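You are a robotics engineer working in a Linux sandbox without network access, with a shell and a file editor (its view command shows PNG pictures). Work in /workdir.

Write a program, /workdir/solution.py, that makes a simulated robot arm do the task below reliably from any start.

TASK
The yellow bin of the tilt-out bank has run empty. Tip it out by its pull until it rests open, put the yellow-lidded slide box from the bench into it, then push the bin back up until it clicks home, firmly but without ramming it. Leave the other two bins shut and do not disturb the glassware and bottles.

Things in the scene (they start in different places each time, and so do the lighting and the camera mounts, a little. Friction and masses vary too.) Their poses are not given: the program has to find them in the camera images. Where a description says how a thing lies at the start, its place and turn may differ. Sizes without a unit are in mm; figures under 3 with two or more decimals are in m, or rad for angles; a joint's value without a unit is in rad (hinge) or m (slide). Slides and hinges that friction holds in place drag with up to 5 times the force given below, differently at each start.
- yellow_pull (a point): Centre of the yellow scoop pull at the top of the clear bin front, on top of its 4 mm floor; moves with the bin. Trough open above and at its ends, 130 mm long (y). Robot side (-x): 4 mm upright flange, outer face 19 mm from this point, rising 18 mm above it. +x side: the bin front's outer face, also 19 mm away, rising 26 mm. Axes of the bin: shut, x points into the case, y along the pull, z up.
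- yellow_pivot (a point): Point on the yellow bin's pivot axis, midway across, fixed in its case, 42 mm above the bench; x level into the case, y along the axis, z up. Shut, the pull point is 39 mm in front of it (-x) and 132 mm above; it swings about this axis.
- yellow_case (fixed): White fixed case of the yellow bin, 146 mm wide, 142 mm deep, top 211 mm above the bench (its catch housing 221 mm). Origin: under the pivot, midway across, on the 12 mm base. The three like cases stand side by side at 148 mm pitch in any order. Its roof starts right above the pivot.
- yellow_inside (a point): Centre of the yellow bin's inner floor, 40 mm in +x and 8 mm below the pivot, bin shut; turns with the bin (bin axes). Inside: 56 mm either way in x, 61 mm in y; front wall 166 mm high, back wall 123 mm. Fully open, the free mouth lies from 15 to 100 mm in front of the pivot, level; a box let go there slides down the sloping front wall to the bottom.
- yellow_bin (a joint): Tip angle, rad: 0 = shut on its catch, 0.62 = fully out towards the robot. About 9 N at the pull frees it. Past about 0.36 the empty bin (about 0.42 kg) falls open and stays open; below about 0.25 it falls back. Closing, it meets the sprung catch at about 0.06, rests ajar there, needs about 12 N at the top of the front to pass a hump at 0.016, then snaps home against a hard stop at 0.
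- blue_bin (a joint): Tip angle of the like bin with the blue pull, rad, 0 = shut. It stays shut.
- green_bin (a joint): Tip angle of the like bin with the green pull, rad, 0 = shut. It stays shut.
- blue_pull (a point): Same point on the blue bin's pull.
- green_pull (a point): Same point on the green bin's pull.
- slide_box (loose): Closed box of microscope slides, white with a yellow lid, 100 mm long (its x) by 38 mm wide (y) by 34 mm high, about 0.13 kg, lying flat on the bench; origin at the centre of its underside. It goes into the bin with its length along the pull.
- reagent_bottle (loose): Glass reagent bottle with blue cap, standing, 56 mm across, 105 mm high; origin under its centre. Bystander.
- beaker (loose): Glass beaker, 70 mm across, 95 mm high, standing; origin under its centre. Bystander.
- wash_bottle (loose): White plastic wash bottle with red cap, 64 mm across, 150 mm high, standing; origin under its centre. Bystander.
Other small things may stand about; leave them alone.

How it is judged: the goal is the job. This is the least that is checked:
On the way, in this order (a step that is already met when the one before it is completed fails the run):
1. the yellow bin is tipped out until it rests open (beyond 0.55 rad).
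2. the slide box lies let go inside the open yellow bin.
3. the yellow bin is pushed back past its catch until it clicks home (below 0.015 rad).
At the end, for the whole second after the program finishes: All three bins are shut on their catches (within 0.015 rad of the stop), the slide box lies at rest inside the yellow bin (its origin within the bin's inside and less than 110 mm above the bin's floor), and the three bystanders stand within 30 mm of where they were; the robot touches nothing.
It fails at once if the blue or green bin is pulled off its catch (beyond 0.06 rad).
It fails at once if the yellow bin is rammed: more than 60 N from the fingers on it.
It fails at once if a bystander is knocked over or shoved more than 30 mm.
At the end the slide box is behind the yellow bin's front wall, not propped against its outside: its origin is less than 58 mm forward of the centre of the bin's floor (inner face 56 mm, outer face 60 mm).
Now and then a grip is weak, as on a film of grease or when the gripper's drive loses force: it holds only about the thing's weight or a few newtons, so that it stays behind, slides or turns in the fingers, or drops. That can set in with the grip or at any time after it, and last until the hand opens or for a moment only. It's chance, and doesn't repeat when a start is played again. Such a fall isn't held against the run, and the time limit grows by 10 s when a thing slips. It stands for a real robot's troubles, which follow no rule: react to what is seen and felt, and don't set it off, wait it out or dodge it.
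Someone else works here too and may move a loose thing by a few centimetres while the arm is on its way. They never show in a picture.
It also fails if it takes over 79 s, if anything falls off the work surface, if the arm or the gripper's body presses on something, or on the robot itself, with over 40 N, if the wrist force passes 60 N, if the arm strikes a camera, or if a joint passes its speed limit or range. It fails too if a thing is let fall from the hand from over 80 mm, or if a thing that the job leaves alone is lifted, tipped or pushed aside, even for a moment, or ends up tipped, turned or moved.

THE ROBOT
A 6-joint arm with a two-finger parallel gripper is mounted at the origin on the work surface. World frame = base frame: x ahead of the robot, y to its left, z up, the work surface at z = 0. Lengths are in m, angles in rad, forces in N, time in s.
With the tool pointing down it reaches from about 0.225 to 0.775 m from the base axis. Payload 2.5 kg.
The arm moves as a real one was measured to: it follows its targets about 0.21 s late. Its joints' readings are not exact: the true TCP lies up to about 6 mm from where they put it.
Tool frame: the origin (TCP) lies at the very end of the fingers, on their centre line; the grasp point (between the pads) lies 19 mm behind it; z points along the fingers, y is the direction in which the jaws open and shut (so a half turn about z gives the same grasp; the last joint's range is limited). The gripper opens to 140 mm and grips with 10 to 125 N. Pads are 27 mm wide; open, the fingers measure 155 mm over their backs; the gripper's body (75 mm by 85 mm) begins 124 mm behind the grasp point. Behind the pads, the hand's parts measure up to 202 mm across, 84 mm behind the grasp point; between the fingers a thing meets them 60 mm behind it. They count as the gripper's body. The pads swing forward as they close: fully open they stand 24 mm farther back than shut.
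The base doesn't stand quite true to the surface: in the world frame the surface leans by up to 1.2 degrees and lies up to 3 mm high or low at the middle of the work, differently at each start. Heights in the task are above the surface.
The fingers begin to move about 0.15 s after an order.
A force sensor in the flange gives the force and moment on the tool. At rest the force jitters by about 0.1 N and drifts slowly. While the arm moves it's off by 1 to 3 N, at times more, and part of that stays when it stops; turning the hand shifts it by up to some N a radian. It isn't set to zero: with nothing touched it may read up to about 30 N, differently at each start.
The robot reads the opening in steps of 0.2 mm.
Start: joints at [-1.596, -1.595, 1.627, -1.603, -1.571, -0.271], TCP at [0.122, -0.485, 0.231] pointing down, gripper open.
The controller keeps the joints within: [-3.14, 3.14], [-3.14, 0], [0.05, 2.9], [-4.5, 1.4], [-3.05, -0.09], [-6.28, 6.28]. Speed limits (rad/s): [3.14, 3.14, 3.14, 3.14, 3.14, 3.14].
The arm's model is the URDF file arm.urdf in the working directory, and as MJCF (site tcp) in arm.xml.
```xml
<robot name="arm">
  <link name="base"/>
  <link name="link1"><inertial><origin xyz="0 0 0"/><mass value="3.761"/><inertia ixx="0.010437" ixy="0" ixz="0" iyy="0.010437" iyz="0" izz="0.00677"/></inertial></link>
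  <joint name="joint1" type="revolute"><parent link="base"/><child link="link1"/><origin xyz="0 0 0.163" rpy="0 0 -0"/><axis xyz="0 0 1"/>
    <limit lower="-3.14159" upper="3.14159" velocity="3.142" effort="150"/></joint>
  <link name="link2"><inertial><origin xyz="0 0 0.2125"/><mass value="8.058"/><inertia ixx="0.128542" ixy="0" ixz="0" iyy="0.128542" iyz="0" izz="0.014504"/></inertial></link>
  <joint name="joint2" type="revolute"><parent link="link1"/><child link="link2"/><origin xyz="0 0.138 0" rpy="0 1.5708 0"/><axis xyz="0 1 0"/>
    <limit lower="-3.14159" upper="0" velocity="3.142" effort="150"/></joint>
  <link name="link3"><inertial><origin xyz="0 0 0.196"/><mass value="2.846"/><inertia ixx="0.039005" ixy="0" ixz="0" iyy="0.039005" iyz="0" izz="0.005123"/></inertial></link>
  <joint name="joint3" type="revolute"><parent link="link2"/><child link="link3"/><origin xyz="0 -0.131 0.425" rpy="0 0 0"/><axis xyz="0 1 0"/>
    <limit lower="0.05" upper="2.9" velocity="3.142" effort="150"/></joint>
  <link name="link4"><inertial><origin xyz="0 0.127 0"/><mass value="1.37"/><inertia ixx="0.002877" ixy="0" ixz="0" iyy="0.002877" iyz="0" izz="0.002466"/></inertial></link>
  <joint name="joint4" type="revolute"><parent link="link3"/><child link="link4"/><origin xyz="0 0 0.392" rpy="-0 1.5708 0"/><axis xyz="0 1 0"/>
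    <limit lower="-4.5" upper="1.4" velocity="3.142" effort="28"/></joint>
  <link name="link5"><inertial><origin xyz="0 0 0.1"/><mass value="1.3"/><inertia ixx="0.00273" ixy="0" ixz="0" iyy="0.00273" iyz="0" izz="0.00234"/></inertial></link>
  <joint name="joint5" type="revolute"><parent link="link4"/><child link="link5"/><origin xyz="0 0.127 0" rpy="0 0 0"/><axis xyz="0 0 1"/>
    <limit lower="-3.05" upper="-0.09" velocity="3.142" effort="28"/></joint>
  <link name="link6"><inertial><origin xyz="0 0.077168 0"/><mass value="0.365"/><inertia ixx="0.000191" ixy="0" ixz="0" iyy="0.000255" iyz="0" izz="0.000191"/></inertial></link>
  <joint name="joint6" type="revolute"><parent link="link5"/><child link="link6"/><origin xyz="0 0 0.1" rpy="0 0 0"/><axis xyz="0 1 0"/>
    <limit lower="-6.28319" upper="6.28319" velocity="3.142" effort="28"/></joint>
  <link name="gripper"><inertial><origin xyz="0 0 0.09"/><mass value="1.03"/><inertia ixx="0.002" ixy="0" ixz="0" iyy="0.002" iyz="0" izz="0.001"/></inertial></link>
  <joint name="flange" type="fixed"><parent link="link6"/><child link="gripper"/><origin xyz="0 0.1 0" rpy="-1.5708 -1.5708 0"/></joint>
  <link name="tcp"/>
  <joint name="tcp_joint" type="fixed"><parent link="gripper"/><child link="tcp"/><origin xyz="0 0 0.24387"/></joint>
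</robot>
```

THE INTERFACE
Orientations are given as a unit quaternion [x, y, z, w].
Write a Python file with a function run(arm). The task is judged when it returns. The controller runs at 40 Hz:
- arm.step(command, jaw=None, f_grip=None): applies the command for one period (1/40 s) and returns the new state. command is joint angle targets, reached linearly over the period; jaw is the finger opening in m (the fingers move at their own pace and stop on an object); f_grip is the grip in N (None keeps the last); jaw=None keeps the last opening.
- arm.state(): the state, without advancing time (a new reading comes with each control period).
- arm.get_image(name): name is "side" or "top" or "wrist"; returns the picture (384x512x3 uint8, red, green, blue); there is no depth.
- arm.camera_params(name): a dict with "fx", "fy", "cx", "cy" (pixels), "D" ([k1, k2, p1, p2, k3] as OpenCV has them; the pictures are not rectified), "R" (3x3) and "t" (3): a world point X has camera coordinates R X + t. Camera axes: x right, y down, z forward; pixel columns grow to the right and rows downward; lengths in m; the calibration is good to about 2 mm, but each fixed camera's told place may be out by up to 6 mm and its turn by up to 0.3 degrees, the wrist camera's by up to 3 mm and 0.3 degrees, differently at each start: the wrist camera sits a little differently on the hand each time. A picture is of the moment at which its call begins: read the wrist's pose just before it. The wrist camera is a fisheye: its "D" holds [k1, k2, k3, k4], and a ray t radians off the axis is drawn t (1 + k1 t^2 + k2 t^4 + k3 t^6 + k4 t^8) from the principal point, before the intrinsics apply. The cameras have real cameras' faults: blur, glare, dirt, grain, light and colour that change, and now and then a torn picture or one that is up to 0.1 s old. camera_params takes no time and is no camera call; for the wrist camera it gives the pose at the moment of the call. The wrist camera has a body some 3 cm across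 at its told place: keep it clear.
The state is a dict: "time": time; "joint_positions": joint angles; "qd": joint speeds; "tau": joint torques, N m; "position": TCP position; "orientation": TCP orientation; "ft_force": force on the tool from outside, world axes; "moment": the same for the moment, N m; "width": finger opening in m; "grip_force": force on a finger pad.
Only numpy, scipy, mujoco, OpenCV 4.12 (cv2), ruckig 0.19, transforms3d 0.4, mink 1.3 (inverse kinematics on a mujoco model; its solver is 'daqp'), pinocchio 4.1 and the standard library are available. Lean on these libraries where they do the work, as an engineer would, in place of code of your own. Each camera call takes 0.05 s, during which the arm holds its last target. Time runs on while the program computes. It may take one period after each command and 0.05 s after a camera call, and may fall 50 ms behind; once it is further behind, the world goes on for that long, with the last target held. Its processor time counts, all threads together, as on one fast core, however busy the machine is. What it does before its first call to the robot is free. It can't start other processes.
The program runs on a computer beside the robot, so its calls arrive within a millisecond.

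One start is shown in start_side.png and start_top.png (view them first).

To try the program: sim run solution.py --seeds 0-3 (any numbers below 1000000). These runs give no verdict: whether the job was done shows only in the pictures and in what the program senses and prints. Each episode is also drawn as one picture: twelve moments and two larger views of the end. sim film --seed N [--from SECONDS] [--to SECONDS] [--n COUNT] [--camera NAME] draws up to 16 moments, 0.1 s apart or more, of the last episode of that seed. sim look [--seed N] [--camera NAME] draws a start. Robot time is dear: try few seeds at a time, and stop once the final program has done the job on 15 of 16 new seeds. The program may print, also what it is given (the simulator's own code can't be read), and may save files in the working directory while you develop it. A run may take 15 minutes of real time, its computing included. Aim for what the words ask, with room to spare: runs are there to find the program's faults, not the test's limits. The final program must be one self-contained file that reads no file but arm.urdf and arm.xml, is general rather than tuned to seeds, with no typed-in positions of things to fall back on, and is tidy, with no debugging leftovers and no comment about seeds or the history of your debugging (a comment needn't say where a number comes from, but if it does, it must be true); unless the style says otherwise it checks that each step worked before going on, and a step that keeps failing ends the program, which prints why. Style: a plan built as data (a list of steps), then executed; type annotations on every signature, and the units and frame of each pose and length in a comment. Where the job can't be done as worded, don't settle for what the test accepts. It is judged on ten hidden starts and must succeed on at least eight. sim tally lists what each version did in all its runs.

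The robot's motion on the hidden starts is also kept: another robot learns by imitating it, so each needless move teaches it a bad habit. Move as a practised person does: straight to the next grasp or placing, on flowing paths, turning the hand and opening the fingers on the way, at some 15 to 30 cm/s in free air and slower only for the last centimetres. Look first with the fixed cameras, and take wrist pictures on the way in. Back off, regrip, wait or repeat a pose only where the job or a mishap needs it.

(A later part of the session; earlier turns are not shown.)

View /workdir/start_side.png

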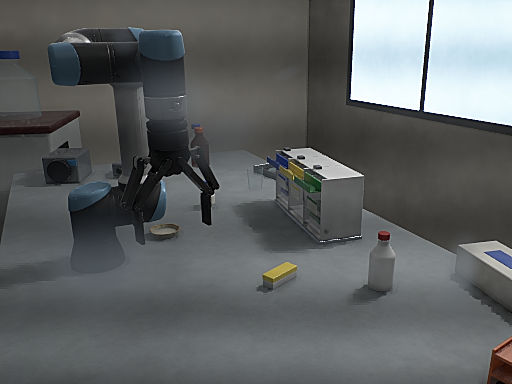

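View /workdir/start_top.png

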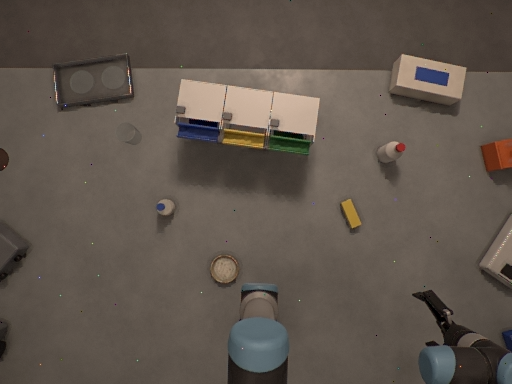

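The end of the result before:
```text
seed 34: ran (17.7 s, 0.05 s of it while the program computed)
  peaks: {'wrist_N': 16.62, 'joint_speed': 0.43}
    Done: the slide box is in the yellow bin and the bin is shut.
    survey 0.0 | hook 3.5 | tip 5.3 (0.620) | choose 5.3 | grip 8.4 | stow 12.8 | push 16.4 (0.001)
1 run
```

```bash
cd /workdir; cat >> dev/injoff.py <<'E'
def _st(job):
    job.box=job.box._replace(frame=job.box.frame@pose(y=job.grasp.hand[1,3]));job.grasp=_go()[0];job.stow_box()
PLAN[6]=PLAN[6]._replace(action=_st)
E
python dev/go.py 34 dev/injoff.py|grep -v drawn; python dev/go.py 32,33 dev/inj0.065.py| grep -v drawn; python dev/go.py 11| grep -v drawn; python dev/ends.py 34 32 33 11
```

View /workdir/dev/z.png

```text
seed 34: ran (17.8 s)
  peaks: {'wrist_N': 15.93, 'joint_speed': 0.44}
    The box left the hand at the bin's mouth and is not seen: taken to lie inside, lid down.
    Done: the slide box is in the yellow bin and the bin is shut.
    survey 0.0 | hook 3.8 | tip 5.5 (0.620) | choose 5.5 | grip 8.7 | stow 12.9 | push 16.4 (0.001)
1 run
seed 32: ran (19.8 s, 0.05 s of it while the program computed)
  peaks: {'wrist_N': 20.22, 'joint_speed': 0.28}
    inject 9.85
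    10.3 s, stow the box: the box dropped from the fingers
    The box left the hand at the bin's mouth and is not seen: taken to lie inside, lid down.
    Done: the slide box is in the yellow bin and the bin is shut.
    survey 0.0 | hook 3.4 | tip 5.1 (0.620) | choose 5.1 | grip 8.2 | push 18.4 (0.001)
seed 33: ran (22.87 s)
  peaks: {'wrist_N': 18.78, 'joint_speed': 0.34}; upsets: ['slide_box was moved 18 mm at 6.0 s']
    inject 9.125
    9.5 s, stow the box: the box dropped from the fingers
    9.5 s, stow the box: the box dropped from the fingers
    9.6 s, stow the box: the box dropped from the fingers
    Done: the slide box is in the yellow bin and the bin is shut.
    survey 0.0 | hook 3.4 | tip 5.1 (0.620) | choose 5.1 | grip 7.8 | choose 10.3 | grip 13.5 | stow 17.9 | push 21.5 (0.001)
2 run
seed 11: ran (22.95 s)
  peaks: {'wrist_N': 17.5, 'joint_speed': 0.37}
    grasp [ 0.     0.     0.015  0.    -0.3   -1.571] (0.126, False)
    12.2 s, stow the box: the box dropped from the fingers
    Done: the slide box is in the yellow bin and the bin is shut.
    survey 0.0 | hook 2.8 | tip 4.6 (0.620) | choose 4.6 | draw 9.4 | grip 11.7 | choose 12.8 | grip 14.2 | stow 17.9 | push 21.6 (-0.002)
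1 run
```

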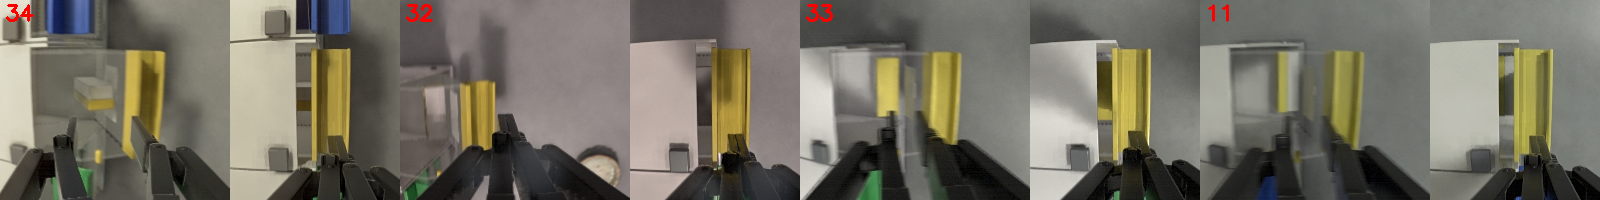

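```bash
cd /workdir; PYTHONPATH=dev python - <<'E'
from ed import Ed
with Ed() as e:
    e.rep('''

# ---------------------------------------------------------------- moving''','''

def find_held_box(view: View, expected: Box) -> Optional[Array]:
    """World pose of the box between the pads, where it may have slid or swivelled."""
    slips = [(0, 0, 0), (0.02, 0, 0), (-0.02, 0, 0), (0.04, 0, 0), (-0.04, 0, 0), (0, -0.015, 0),
             (0, 0, 0.5), (0, 0, -0.5), (0, 0, 1.0), (0, 0, -1.0)]  # y (m), z (m), turn about x (rad)
    best_score, best = 0.6, None
    for along, up, turn in slips:
        start = expected.frame @ pose(y=along, z=up + 0.02, rx=turn) @ pose(z=-0.02)
        frame, support = fit_outline(view, start, [expected.top], (0.002, 0.006, 0.006, 0.2, 0, 0.02))
        if support > best_score:
            best_score, best = support + 0.03, frame
        if support > 0.85:
            break
    return best


# ---------------------------------------------------------------- moving''')
    e.span('''                view = robot.look()
                seen, support''','                    held = np','''                view = robot.look()
                seen = find_held_box(view, self.box._replace(frame=robot.hand() @ held))
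                if seen is not None:
''')
    e.rep('robot.jaw == 0.0 and robot.state["width"] > 0.03','robot.state["grip_force"] > 0.5 and robot.state["width"] > 0.03')
E
cat > dev/t7.py <<'E'
exec(open('dev/t4.py').read().split("if __name__")[0])
import glob,time
for f in (sys.argv[1:] and [f'dev/rec/s{k}.pkl' for k in sys.argv[1:]]) or sorted(glob.glob('dev/rec/s*.pkl')):
    log,pics,info=pickle.load(open(f,'rb'));o=[]
    for nm,im,p,s,tag in pics:
        if tag[:4]=='stow' and .03<s['width']<.04:
            v,h=V(im,p,s);F=find_held_box(v,Box(h@pose(z=-.013),LID));su=fit_outline(v,h@pose(z=-.013),[LID],(0.002, 0.006, 0.006, 0.2, 0, 0.02))[1]
            if F is None:o.append('None');continue
            c=to_local(h,to_parent(F,BOX_BODY.corners()));o.append(f'{c[:,1].mean()*1e3:.0f}/{-13-c[:,2].min()*1e3:.0f}({su:.2f})')
    print(f[8:],*o)
E
python dev/t7.py
```

```text
s0.pkl -1/-4(1.00) -1/-5(1.00) -1/-4(1.00) -1/-4(1.00) -1/-3(1.00) -1/-4(0.97) -0/-4(1.00)
s1.pkl -1/-2(1.00) -1/-1(1.00) -1/-1(1.00) -1/-1(1.00) -1/-1(1.00) -1/-1(1.00) -1/-1(0.90)
s10.pkl 0/0(1.00) 0/0(1.00) 1/2(1.00) 1/2(1.00) 1/2(1.00) 0/1(1.00) 0/0(1.00) 0/1(1.00)
s11.pkl -0/1(1.00) -1/12(1.00) -0/0(1.00) -0/0(1.00) -0/1(1.00) 0/0(1.00)
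s126.pkl -0/-0(1.00) -0/-0(1.00) 0/-0(1.00) -0/-1(1.00) -0/-1(1.00) -1/-1(1.00) -1/-1(1.00) -0/-2(1.00)
s135.pkl -0/2(1.00) -0/2(1.00) 0/2(1.00) 0/2(1.00) 0/2(1.00) 0/2(1.00) -0/1(0.93)
s139.pkl -0/-0(1.00) -0/-0(1.00) 0/-0(1.00) 0/0(1.00)
s149.pkl -2/9(0.84) -1/10(0.76) -2/11(1.00) -2/11(1.00) -2/11(1.00)
s167.pkl 0/14(1.00) 0/14(1.00) 0/14(1.00) 0/14(1.00) 0/14(0.97)
s169.pkl 0/1(1.00) 0/1(1.00) 0/1(1.00) 0/1(1.00)
s2.pkl -1/-8(1.00) -1/-7(1.00) -1/-5(0.97) -1/-4(1.00) -1/-4(1.00) -1/-4(1.00) -1/-4(1.00)
s20.pkl 0/4(1.00) 0/5(1.00) 0/5(1.00) 0/5(1.00) -0/5(1.00) 0/3(1.00) 0/3(1.00) 0/4(1.00) 0/4(1.00) -0/4(0.96)
s21.pkl -0/-2(1.00) -0/-2(1.00) -0/-2(1.00) -0/-1(1.00) -0/-1(1.00) -0/-1(1.00) -0/-2(1.00)
s22.pkl 0/-1(1.00) 0/-1(1.00) 0/-1(1.00) 0/-1(1.00) 0/-1(1.00) 0/-2(1.00) 0/-1(1.00) -0/-1(1.00) -0/-0(1.00) -0/-1(1.00) -1/-2(1.00) -0/-2(1.00)
s23.pkl -1/-1(1.00) -1/-1(1.00) -1/-1(1.00) -1/-2(1.00) -1/-1(1.00) -2/10(0.92) -2/9(0.88) -2/11(1.00) -2/11(1.00) -3/10(1.00)
s24.pkl 0/6(1.00) 0/7(0.93) 1/9(1.00) 1/8(1.00) 0/10(1.00)
s25.pkl -0/1(1.00) -1/13(1.00) -0/1(1.00) -0/1(1.00) 0/1(1.00) 0/1(1.00) -0/1(1.00) None None None None None
s26.pkl 0/0(1.00) 0/0(1.00) 0/1(1.00) 0/2(1.00) 0/1(1.00) -0/1(1.00) 0/1(1.00) 0/1(1.00)
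s27.pkl -0/1(1.00) -0/1(1.00) 0/1(1.00) 0/1(1.00) 0/1(1.00) 0/1(1.00)
s3.pkl -0/2(1.00) -0/3(1.00) 0/3(1.00) 0/3(1.00) 0/3(1.00) 0/3(1.00)
s30.pkl -0/1(1.00) -0/1(1.00) -0/1(1.00) -0/0(1.00) None None None None None None
s31.pkl -0/-1(0.94) -0/-1(0.91) -0/-1(0.91) -0/-1(0.91) -0/-1(0.91) -1/-1(0.91) None None None None None
s32.pkl -0/0(1.00) -0/0(1.00) 0/1(1.00) -0/1(1.00) 0/1(0.93)
s33.pkl -0/1(1.00) -0/1(1.00) -0/1(1.00) -0/1(1.00) -0/1(0.96) None None None None None None
s34.pkl -36/1(0.50) -36/2(0.50) -36/2(0.50) -36/3(0.50) -36/4(0.50) -36/1(0.50)
s4.pkl 0/1(1.00) -0/1(1.00) 0/1(1.00) 0/1(1.00) 0/1(1.00) 0/1(1.00)
s5.pkl 0/-1(1.00) 0/-1(1.00) 0/-0(1.00) 0/-0(1.00) 0/-1(1.00)
s6.pkl -0/-3(1.00) -0/-3(1.00) 0/-2(1.00) 0/-2(1.00) 0/-2(1.00)
s7.pkl 0/-1(1.00) 1/-0(1.00) 1/1(1.00) 1/1(1.00) 1/2(1.00) 1/-0(1.00)
s8.pkl 0/-0(1.00) 0/0(1.00) 0/0(1.00) 0/1(1.00) 0/1(1.00) 0/1(1.00)
s9.pkl -0/2(1.00) -0/2(1.00) -0/3(1.00) -0/3(1.00) 0/3(1.00) 0/2(1.00) 0/3(1.00)
```

```bash
cd /workdir; python dev/go.py 34 dev/injoff.py|grep -v drawn; python dev/ends.py 34; python - <<'E'
import ast,re
s=open('solution.py').read();t=ast.parse(s)
for n in ast.walk(t):
    if isinstance(n,ast.FunctionDef) and (n.returns is None or any(a.annotation is None and a.arg!='self' for a in n.args.args)):print('untyped',n.name)
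names={n.name for n in ast.walk(t) if isinstance(n,(ast.FunctionDef,ast.ClassDef))}|set(re.findall(r'\b[A-Z_]{3,}\b',s))
print([n for n in names if len(re.findall(r'\b'+n+r'\b',s))<2], len(s.splitlines()))
E
```

View /workdir/dev/z.png

```text
seed 34: ran (21.22 s)
  peaks: {'wrist_N': 15.64, 'joint_speed': 0.44}
    8.7 s, stow the box: the box slipped in the fingers
    Done: the slide box is in the yellow bin and the bin is shut.
    survey 0.0 | hook 3.8 | tip 5.5 (0.620) | choose 5.5 | grip 8.7 | choose 10.4 | grip 11.8 | stow 16.2 | push 19.9 (0.001)
1 run
[] 1117
```

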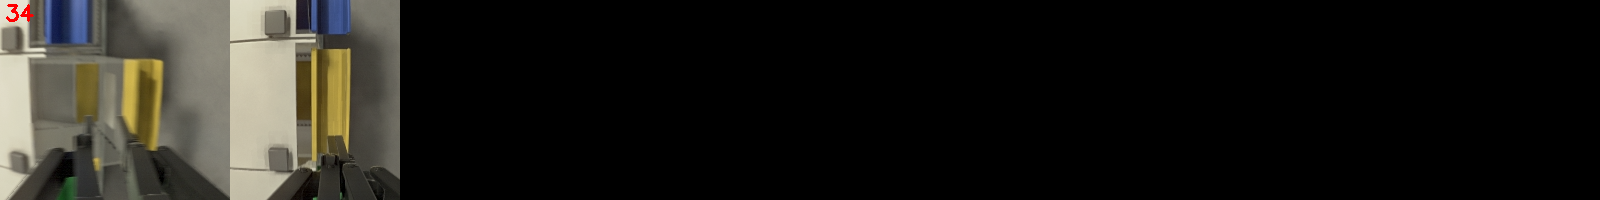

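```bash
cd /workdir; (sim run solution.py --seeds 5000-5007; sim run solution.py --seeds 5008-5015) | sed 's/peaks ([^)]*)/peaks/' > dev/final.txt; grep -v -e drawn -e printed dev/final.txt; python - <<'E'
import re,cv2,numpy as np
F=sorted(re.findall(r'seed (\d+) drawn, picture: (\S+)',open('dev/final.txt').read()))
I=[]
for s,f in F:
    im=cv2.imread(f)[675:];im=np.hstack([im[:400,150:430],im[:400,680:1150]]).copy();cv2.putText(im,s,(5,25),0,.8,(0,0,255),2);I.append(im)
for k in(0,1):cv2.imwrite(f'dev/f{k}.png',np.vstack([np.hstack(I[8*k+i:8*k+i+2]) for i in range(0,8,2)]))
E
```

View /workdir/dev/f0.png

View /workdir/dev/f1.png

```text
seed 5000: ran (16.95 s, 0.05 s of it while the program computed)
  peaks: {'wrist_N': 19.13, 'joint_speed': 0.29}; upsets: ['slide_box was moved 32 mm at 1.5 s']
    Done: the slide box is in the yellow bin and the bin is shut.
seed 5001: ran (16.7 s)
  peaks: {'wrist_N': 18.01, 'joint_speed': 0.64}
    Done: the slide box is in the yellow bin and the bin is shut.
seed 5002: ran (19.21 s, 0.06 s of it while the program computed)
  peaks: {'wrist_N': 16.16, 'joint_speed': 0.31}; upsets: ['slide_box was moved 31 mm at 6.8 s']
    The box left the hand at the bin's mouth and is not seen: taken to lie inside, lid down.
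    Done: the slide box is in the yellow bin and the bin is shut.
seed 5003: ran (17.58 s, 0.06 s of it while the program computed)
  peaks: {'wrist_N': 19.36, 'joint_speed': 0.29}; upsets: ['slide_box was moved 25 mm at 6.5 s']
    Done: the slide box is in the yellow bin and the bin is shut.
seed 5004: ran (22.55 s)
  peaks: {'wrist_N': 19.81, 'joint_speed': 0.58}
    Done: the slide box is in the yellow bin and the bin is shut.
seed 5005: ran (17.87 s)
  peaks: {'wrist_N': 17.73, 'joint_speed': 0.28}
    Done: the slide box is in the yellow bin and the bin is shut.
seed 5006: ran (27.4 s, 0.05 s of it while the program computed)
  peaks: {'wrist_N': 50.66, 'joint_speed': 0.55}
    11.3 s, stow the box: the hand met an obstacle
    11.8 s, stow the box: the hand met an obstacle
    12.3 s, stow the box: the hand met an obstacle
    12.8 s, stow the box: the hand met an obstacle
    Done: the slide box is in the yellow bin and the bin is shut.
seed 5007: ran (19.51 s, 0.06 s of it while the program computed)
  peaks: {'wrist_N': 16.87, 'joint_speed': 0.56}
    8.8 s, stow the box: the box dropped from the fingers
    Done: the slide box is in the yellow bin and the bin is shut.
8 run
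seed 5008: ran (18.25 s)
  peaks: {'wrist_N': 17.4, 'joint_speed': 0.31}
    Done: the slide box is in the yellow bin and the bin is shut.
seed 5009: ran (17.05 s)
  peaks: {'wrist_N': 19.44, 'joint_speed': 0.33}; upsets: ['slide_box was moved 29 mm at 5.0 s']
    Done: the slide box is in the yellow bin and the bin is shut.
seed 5010: ran (18.78 s, 0.06 s of it while the program computed)
  peaks: {'wrist_N': 17.7, 'joint_speed': 0.3}; upsets: ['slide_box was moved 34 mm at 6.6 s']
    Done: the slide box is in the yellow bin and the bin is shut.
seed 5011: ran (17.9 s, 0.05 s of it while the program computed)
  peaks: {'wrist_N': 19.7, 'joint_speed': 0.29}
    The box left the hand at the bin's mouth and is not seen: taken to lie inside, lid down.
    Done: the slide box is in the yellow bin and the bin is shut.
seed 5012: ran (22.0 s)
  peaks: {'wrist_N': 16.29, 'joint_speed': 0.32}
    10.4 s, stow the box: the box dropped from the fingers
    Done: the slide box is in the yellow bin and the bin is shut.
seed 5013: ran (17.2 s)
  peaks: {'wrist_N': 17.3, 'joint_speed': 0.46}; upsets: ['slide_box was moved 25 mm at 6.1 s']
    Done: the slide box is in the yellow bin and the bin is shut.
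seed 5014: ran (18.65 s)
  peaks: {'wrist_N': 17.48, 'joint_speed': 0.33}
    Done: the slide box is in the yellow bin and the bin is shut.
seed 5015: ran (18.7 s)
  peaks: {'wrist_N': 15.33, 'joint_speed': 0.31}; upsets: ['slide_box was moved 31 mm at 7.3 s']
    Done: the slide box is in the yellow bin and the bin is shut.
8 run
```

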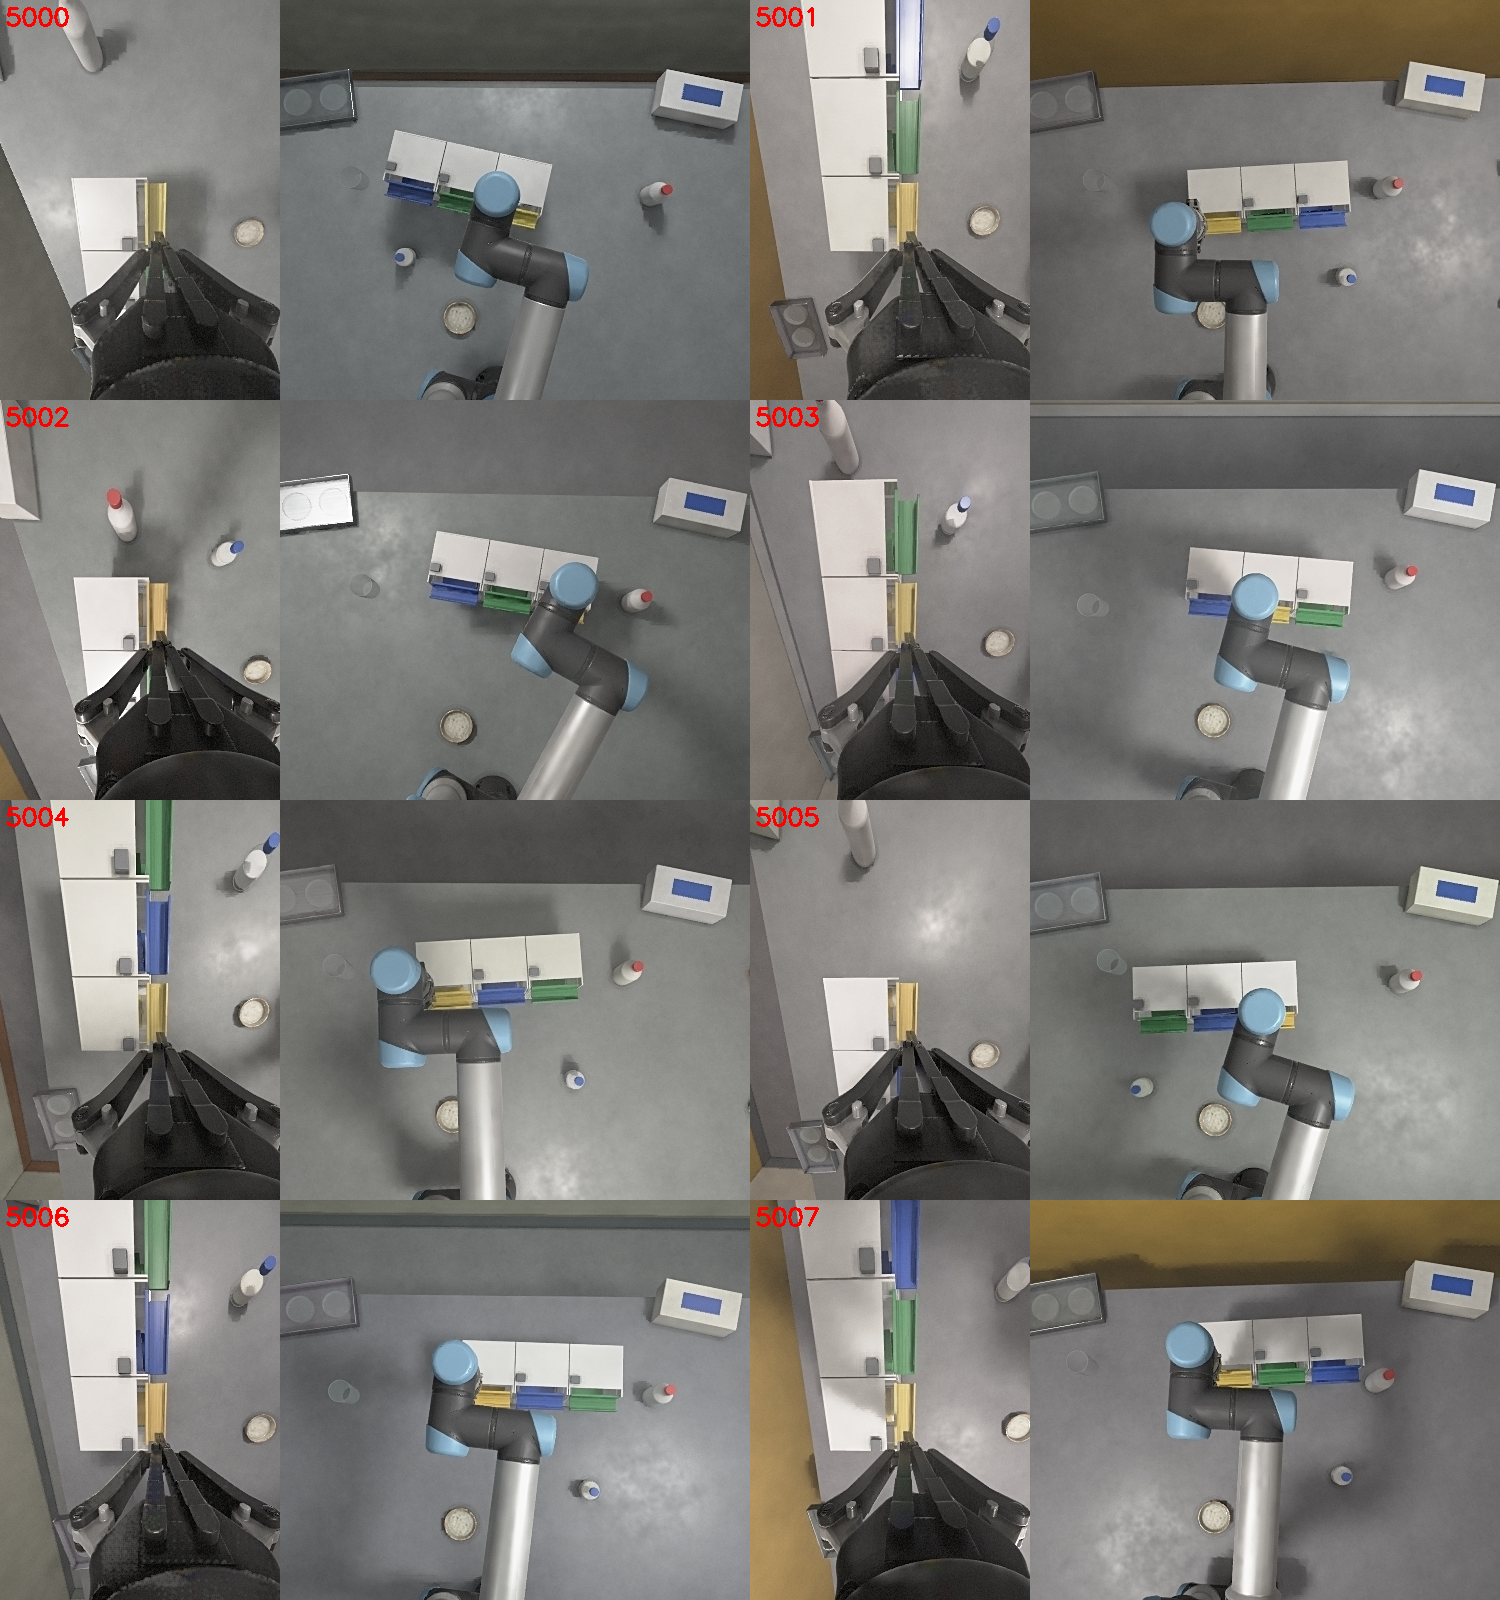

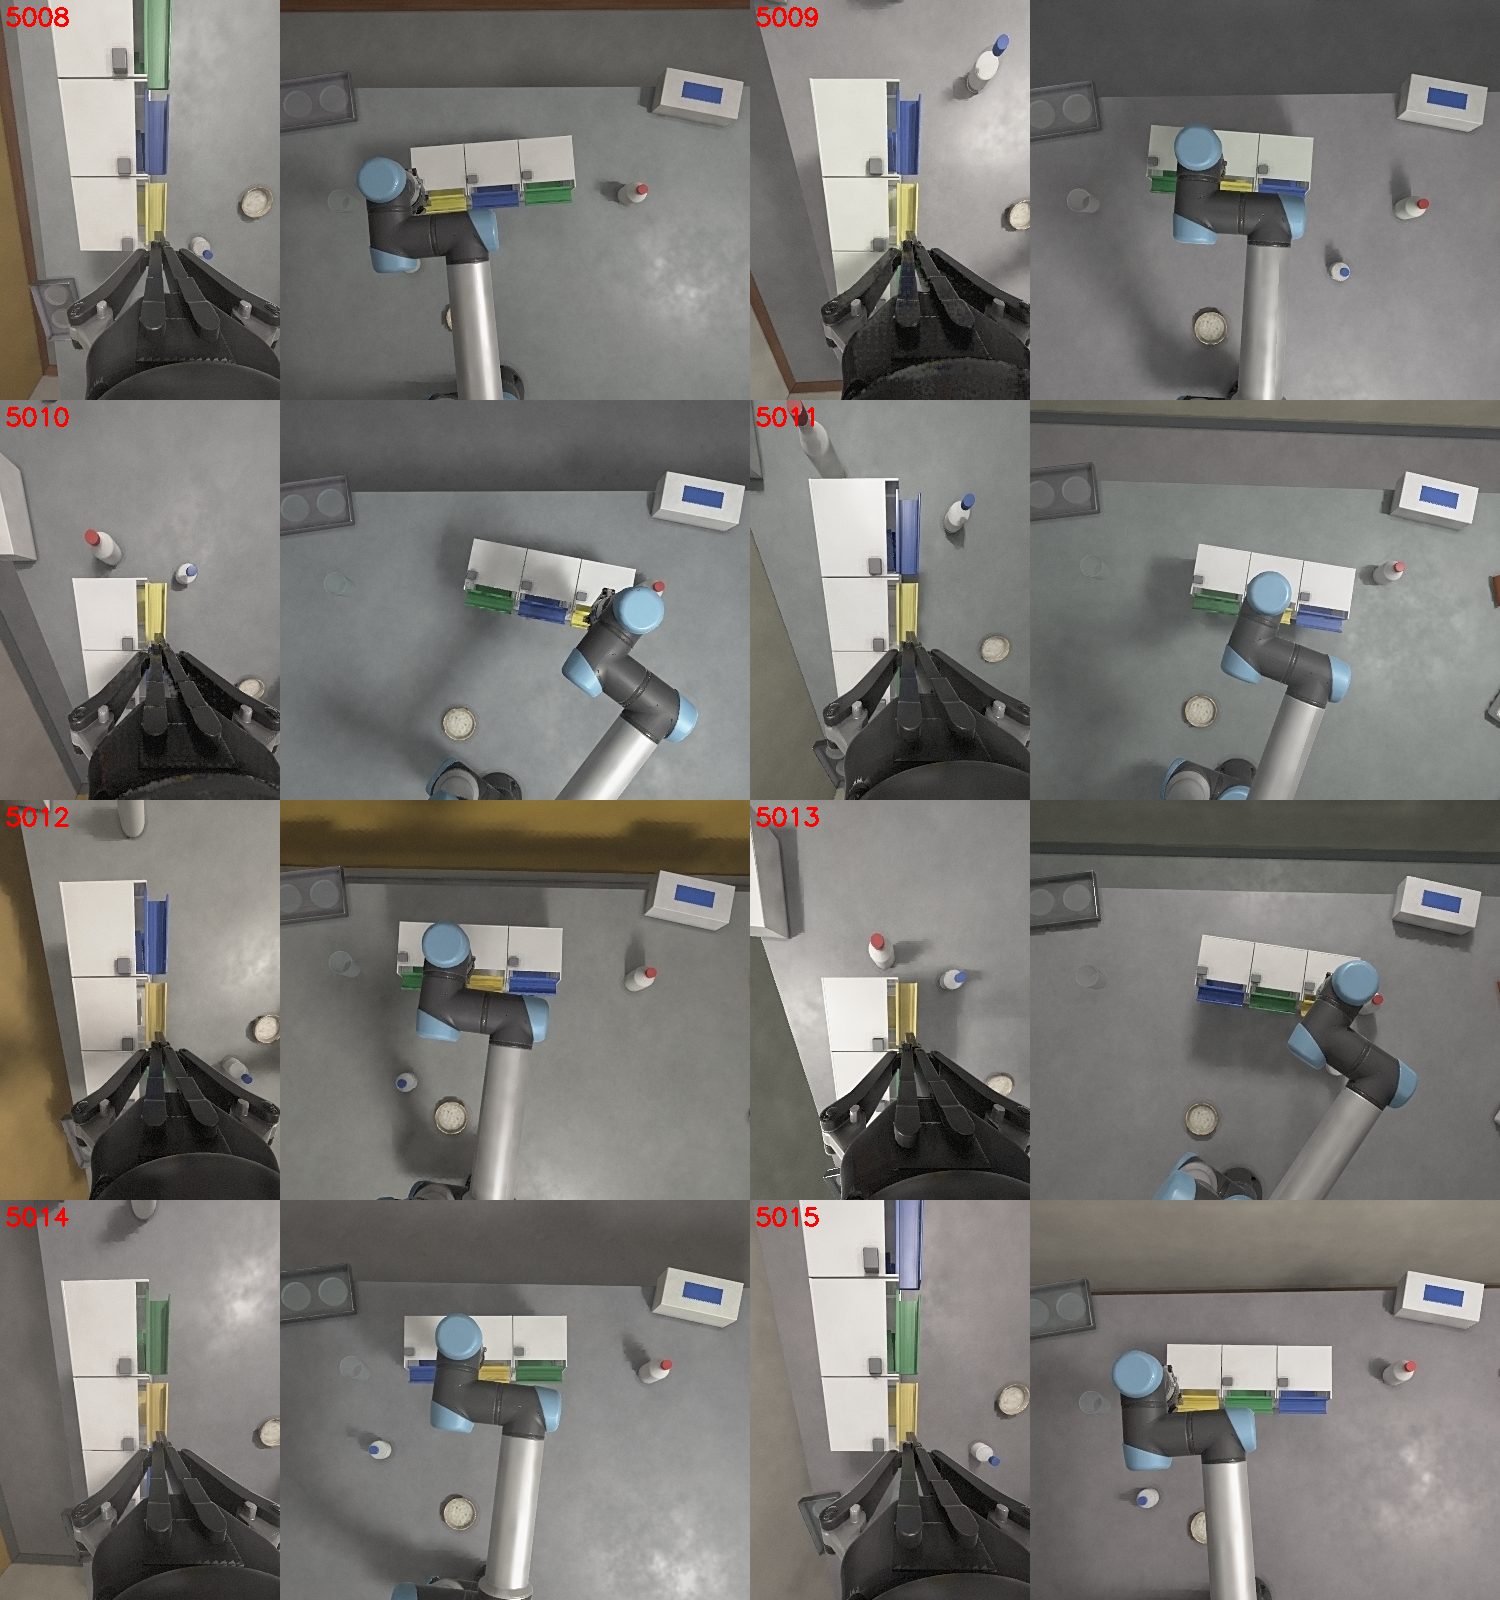

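```bash
cd /workdir; f=$(sim film --seed 5006 --from 10.4 --to 13.4 --n 12 --camera wrist | sed 's/picture: //'); cp $f dev/z1.png; python dev/go.py 5006 | grep -v drawn; python dev/show.py 5006 10.6 13.4 2
```

View /workdir/dev/z1.png

```text
seed 5006: ran (27.4 s, 0.05 s of it while the program computed)
  peaks: {'wrist_N': 50.66, 'joint_speed': 0.55}
    11.3 s, stow the box: the hand met an obstacle
    11.8 s, stow the box: the hand met an obstacle
    12.3 s, stow the box: the hand met an obstacle
    12.8 s, stow the box: the hand met an obstacle
    Done: the slide box is in the yellow bin and the bin is shut.
    survey 0.0 | hook 3.8 | tip 5.5 (0.620) | choose 5.5 | grip 8.6 | choose 15.9 | grip 18.2 | stow 22.5 | push 26.1 (0.002)
1 run
10.600 stow  [-101.2   79.7  183.4] [0. 0. 0.] 36.8 26.1
10.650 stow  [-97.6  67.1 186.3] [ 0.4 -2.5  0.2] 36.8 26.1
10.700 stow  [-94.1  54.8 189.1] [ 1.7 -0.3  0.4] 36.8 26.1
10.750 stow  [-90.6  43.2 191.3] [ 0.5 -0.3  0.6] 36.8 26.1
10.800 stow  [-87.2  32.7 192.7] [-0.  -1.4  1.2] 36.8 26.1
10.850 stow  [-84.   23.7 193.1] [ 0.4 -0.4  1.1] 36.8 26.1
10.900 stow  [-80.8  16.5 192.3] [-0.3 -1.2  0.9] 36.8 26.1
10.950 stow  [-77.8  11.  190.2] [ 1.2 -1.4  1. ] 36.8 26.1
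11.000 stow  [-75.    7.1 186.9] [ 0.3 -1.1  1. ] 36.8 26.1
11.050 stow  [-72.1   4.5 182.8] [-0.5 -0.8  0.8] 36.8 26.1
11.100 stow  [-69.4   2.8 178.1] [ 0.2 -1.   0.8] 36.8 26.1
11.150 stow  [-66.7   1.7 172.9] [ 0.1 -1.2  0.8] 36.8 26.1
11.200 stow  [-64.1   1.  167.4] [ 1.1 -0.6  0. ] 36.8 26.1
11.250 stow  [-61.7   0.5 161.6] [ 0.5 -1.6  0.7] 36.8 26.1
11.300 stow  [-59.4   0.3 155.7] [ 0.5 -1.6  0.5] 36.8 26.1
11.350 stow  [-57.1  -0.3 149.9] [ -1.6 -11.8   5.7] 36.8 26.3
11.400 stow  [-54.9  -0.7 144.1] [ 0.2 -6.1  1.7] 36.8 26.2
11.450 stow  [-54.5  -0.7 140.9] [ 1.5 -4.7 -1.9] 36.8 26.0
11.500 stow  [-55.1  -0.6 141.8] [ 1.3 -5.5 -1.4] 36.8 25.9
11.550 stow  [-55.7  -0.4 143.9] [ 1.7 -9.4 -1.9] 36.8 25.8
11.600 stow  [-56.6   0.4 145.7] [  2.1 -15.9  -2. ] 36.8 25.9
11.650 stow  [-57.8   2.  147.1] [  2.1 -26.7   4.2] 36.8 26.4
11.700 stow  [-59.2   5.1 148.3] [ -1.  -38.2  12. ] 36.8 27.3
11.750 stow  [-61.   10.1 149.2] [ -2.1 -47.   21.6] 36.8 28.5
11.800 stow  [-63.1  17.5 150. ] [  1.  -47.   29.1] 36.8 28.9
11.850 stow  [-65.3  27.5 150.5] [  9.8 -36.6  30.2] 36.8 29.0
11.900 stow  [-66.2  32.2 151. ] [  2.6 -27.2  22.8] 36.8 28.6
11.950 stow  [-66.4  30.7 150.4] [ -3.4 -11.2  15.5] 36.8 28.1
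12.000 stow  [-66.4  29.1 149.4] [ 0.3 -0.1 -0.3] 36.8 26.7
12.050 stow  [-66.5  27.6 148.6] [ 0.1 -2.  -0.5] 36.8 26.7
12.100 stow  [-66.8  27.9 148.5] [ 0.9 -2.5  0.4] 36.8 26.7
12.150 stow  [-67.6  30.  148.4] [ -0.8 -16.2   5.2] 36.8 27.2
12.200 stow  [-68.9  32.8 148.8] [ -3.2 -32.4  18.3] 36.8 28.3
12.250 stow  [-70.4  39.2 149.5] [  0.3 -31.   22.5] 36.8 28.5
12.300 stow  [-72.4  48.4 149.8] [  6.2 -27.7  25.2] 36.8 28.6
12.350 stow  [-75.4  59.4 149.4] [-9.3  5.  23.8] 36.8 30.0
12.400 stow  [-76.2  64.7 150.2] [ 0.5 -6.8 28.9] 36.8 31.5
12.450 stow  [-76.1  62.6 150. ] [-2.  -7.8 16.1] 36.8 30.2
12.500 stow  [-75.9  59.7 149.2] [-0.6 -5.   5.2] 36.8 29.0
12.550 stow  [-75.8  57.9 148.6] [-1.3 -4.5  2.4] 36.8 28.9
12.600 stow  [-76.1  58.  148.4] [-1.6 -6.7  5.2] 36.8 29.1
12.650 stow  [-76.8  60.2 148.6] [ -3.9 -13.8  12.8] 36.8 29.8
12.700 stow  [-78.   64.5 149. ] [ -2.5 -17.1  19.1] 36.8 29.7
12.750 stow  [-79.9  72.2 149. ] [-5.2  0.5 15.8] 36.8 30.0
12.800 stow  [-82.5  82.1 148.7] [-1.9  5.1 10.4] 36.8 30.4
12.850 stow  [-85.2  87.3 146.9] [-0.9  3.5 -1.1] 36.8 28.7
12.900 stow  [-84.8  85.3 146.6] [-1.2  1.4  1.3] 36.8 28.8
12.950 stow  [-83.8  82.4 147. ] [-0.5 -1.2  0.4] 36.8 28.7
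13.000 stow  [-83.2  80.9 147.3] [-0.3 -1.   0.7] 36.8 28.7
13.050 stow  [-83.5  81.6 147.4] [ 0.2 -1.6  0.7] 36.8 28.7
13.100 stow  [-84.5  84.6 147.2] [ 0.6 -1.8 -0.2] 36.8 28.7
13.150 stow  [-86.3  90.  146.7] [ 0.4 -1.7 -0.1] 36.8 28.7
13.200 stow  [-88.9  97.6 145.9] [-0.9 -1.   1.2] 36.8 28.7
13.250 stow  [-92.  106.9 145. ] [ 0.3 -1.4  1.1] 36.8 28.7
13.300 stow  [-95.6 117.4 143.9] [1.9 0.6 1.1] 36.8 28.7
13.350 stow  [-99.5 128.7 142.7] [ 0.3 -0.8  0.2] 36.8 28.7
13.400 stow  [-103.5  140.5  141.5] [-0.4 -0.6  0.9] 36.8 28.7
```

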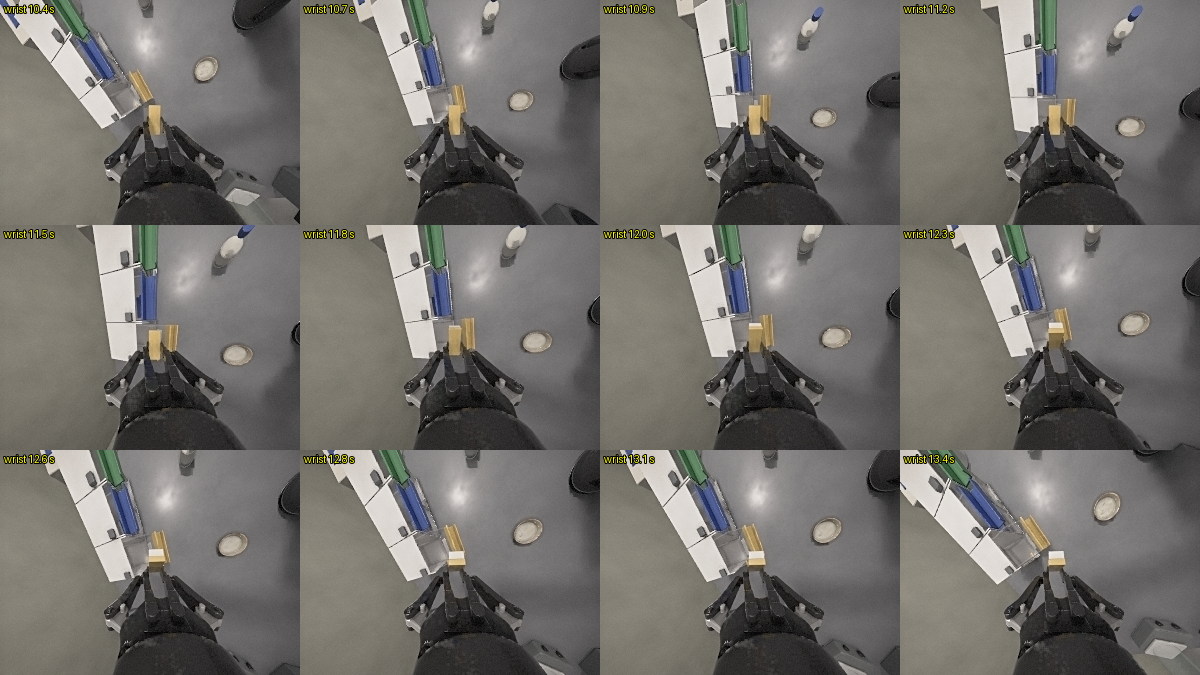

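```bash
cd /workdir; cat > dev/t8.py <<'E'
exec(open('dev/t4.py').read().split("if __name__")[0])
import glob
T=[]
def crop(k,t):
    log,pics,info=pickle.load(open(f'dev/rec/s{k}.pkl','rb'));B=info[1][2]
    nm,im,p,s,tag=min((q for q in pics if q[0]=='wrist'),key=lambda q:abs(q[3]['time']-t));v,h=V(im,p,s);F=B@pose(ry=-.62)
    c=np.rint(v.project(to_parent(F,np.array([.02,.01,.14])))).astype(int);r=90;S=720;kk=4
    o=cv2.resize(cv2.getRectSubPix(im[...,::-1].copy(),(2*r,2*r),(c[0]-.5,c[1]-.5)),(S,S),interpolation=cv2.INTER_CUBIC);o=cv2.convertScaleAbs(o,alpha=110/o.mean())
    for y in(-.061,.061):
        for x in np.arange(-.016,.06,.01):cv2.circle(o,tuple(((v.project(to_parent(F,np.array([x,y,.158])))-c+r+.5)*kk).astype(int).tolist()),2,(0,0,255),-1)
    T.append(o)
for k,t in((5006,5.5),(5006,10.5),(5006,22.5),(22,13.45),(22,13.62),(22,12.3)):crop(k,t)
cv2.imwrite('dev/z.png',np.vstack([np.hstack(T[:3]),np.hstack(T[3:])]))
for f in sorted(glob.glob('dev/rec/s*.pkl')):
    log,pics,info=pickle.load(open(f,'rb'));B=info[1][2];F=B@pose(ry=-.62)
    G=np.stack(np.meshgrid(np.arange(.01,.06,.001),np.arange(.03,.085,.001),np.arange(.13,.18,.001),indexing='ij'),-1).reshape(-1,3);W=to_parent(F,G);acc=[]
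    if f[9:-4] in('22','169','24','32','5006','167'):
      for nm,im,p,s,tag in pics:
        if nm=='wrist' and tag[:4] in('tip ','grip','stow','draw'):
            v,h=V(im,p,s);c=W.mean(0)[None];u=v.project(c)[0]
            if not(30<u[0]<480 and 30<u[1]<330) or any(b._replace(half=b.half+.008).entry(v.eye,c)<1 for b in v.screens) or .03<s['width']<.04:continue
            u=np.rint(v.project(W)).astype(int);acc.append(v.purity('yellow')[u[:,1].clip(0,383),u[:,0].clip(0,511)]>.4)
      a=np.mean(acc,0);g=G[a>=.85*a.max()]*1e3;print(f,len(acc),g.min(0),g.max(0))
    L=[l[3] for l in log if l[0][:4]=='stow'];P=to_local(B,np.array([s['position'] for s in L]));Fo=np.array([s['ft_force'] for s in L])@B[:3,:3];m=(abs(P[:,1])<.006)&(P[:,2]<.17)&(P[:,2]>.08)&(P[:,0]>-.075)
    if m.any():print(f[8:],'entry force',abs(Fo[m]-np.median(Fo[m],0)).max(0))
E
python dev/t8.py
```

View /workdir/dev/z.png

```text
s0.pkl entry force [2.5 1.2 2.7]
s1.pkl entry force [1.7 1.7 1.8]
s10.pkl entry force [1.1 6.3 2.1]
s11.pkl entry force [1.4 1.2 2. ]
s126.pkl entry force [1.3 2.5 1.6]
s135.pkl entry force [1.2 3.7 2.2]
s139.pkl entry force [1.4 3.6 1.7]
s149.pkl entry force [1.6 2.2 1.4]
numpy/_core/fromnumeric.py:3860: RuntimeWarning: Mean of empty slice.
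  return _methods._mean(a, axis=axis, dtype=dtype,
numpy/_core/_methods.py:144: RuntimeWarning: invalid value encountered in scalar divide
  ret = ret.dtype.type(ret / rcount)
Traceback (most recent call last):
  File "/workdir/dev/t8.py", line 23, in <module>
    a=np.mean(acc,0);g=G[a>=.85*a.max()]*1e3;print(f,len(acc),g.min(0),g.max(0))
                                                              ~~~~~^^^
ValueError: zero-size array to reduction operation minimum which has no identity
```

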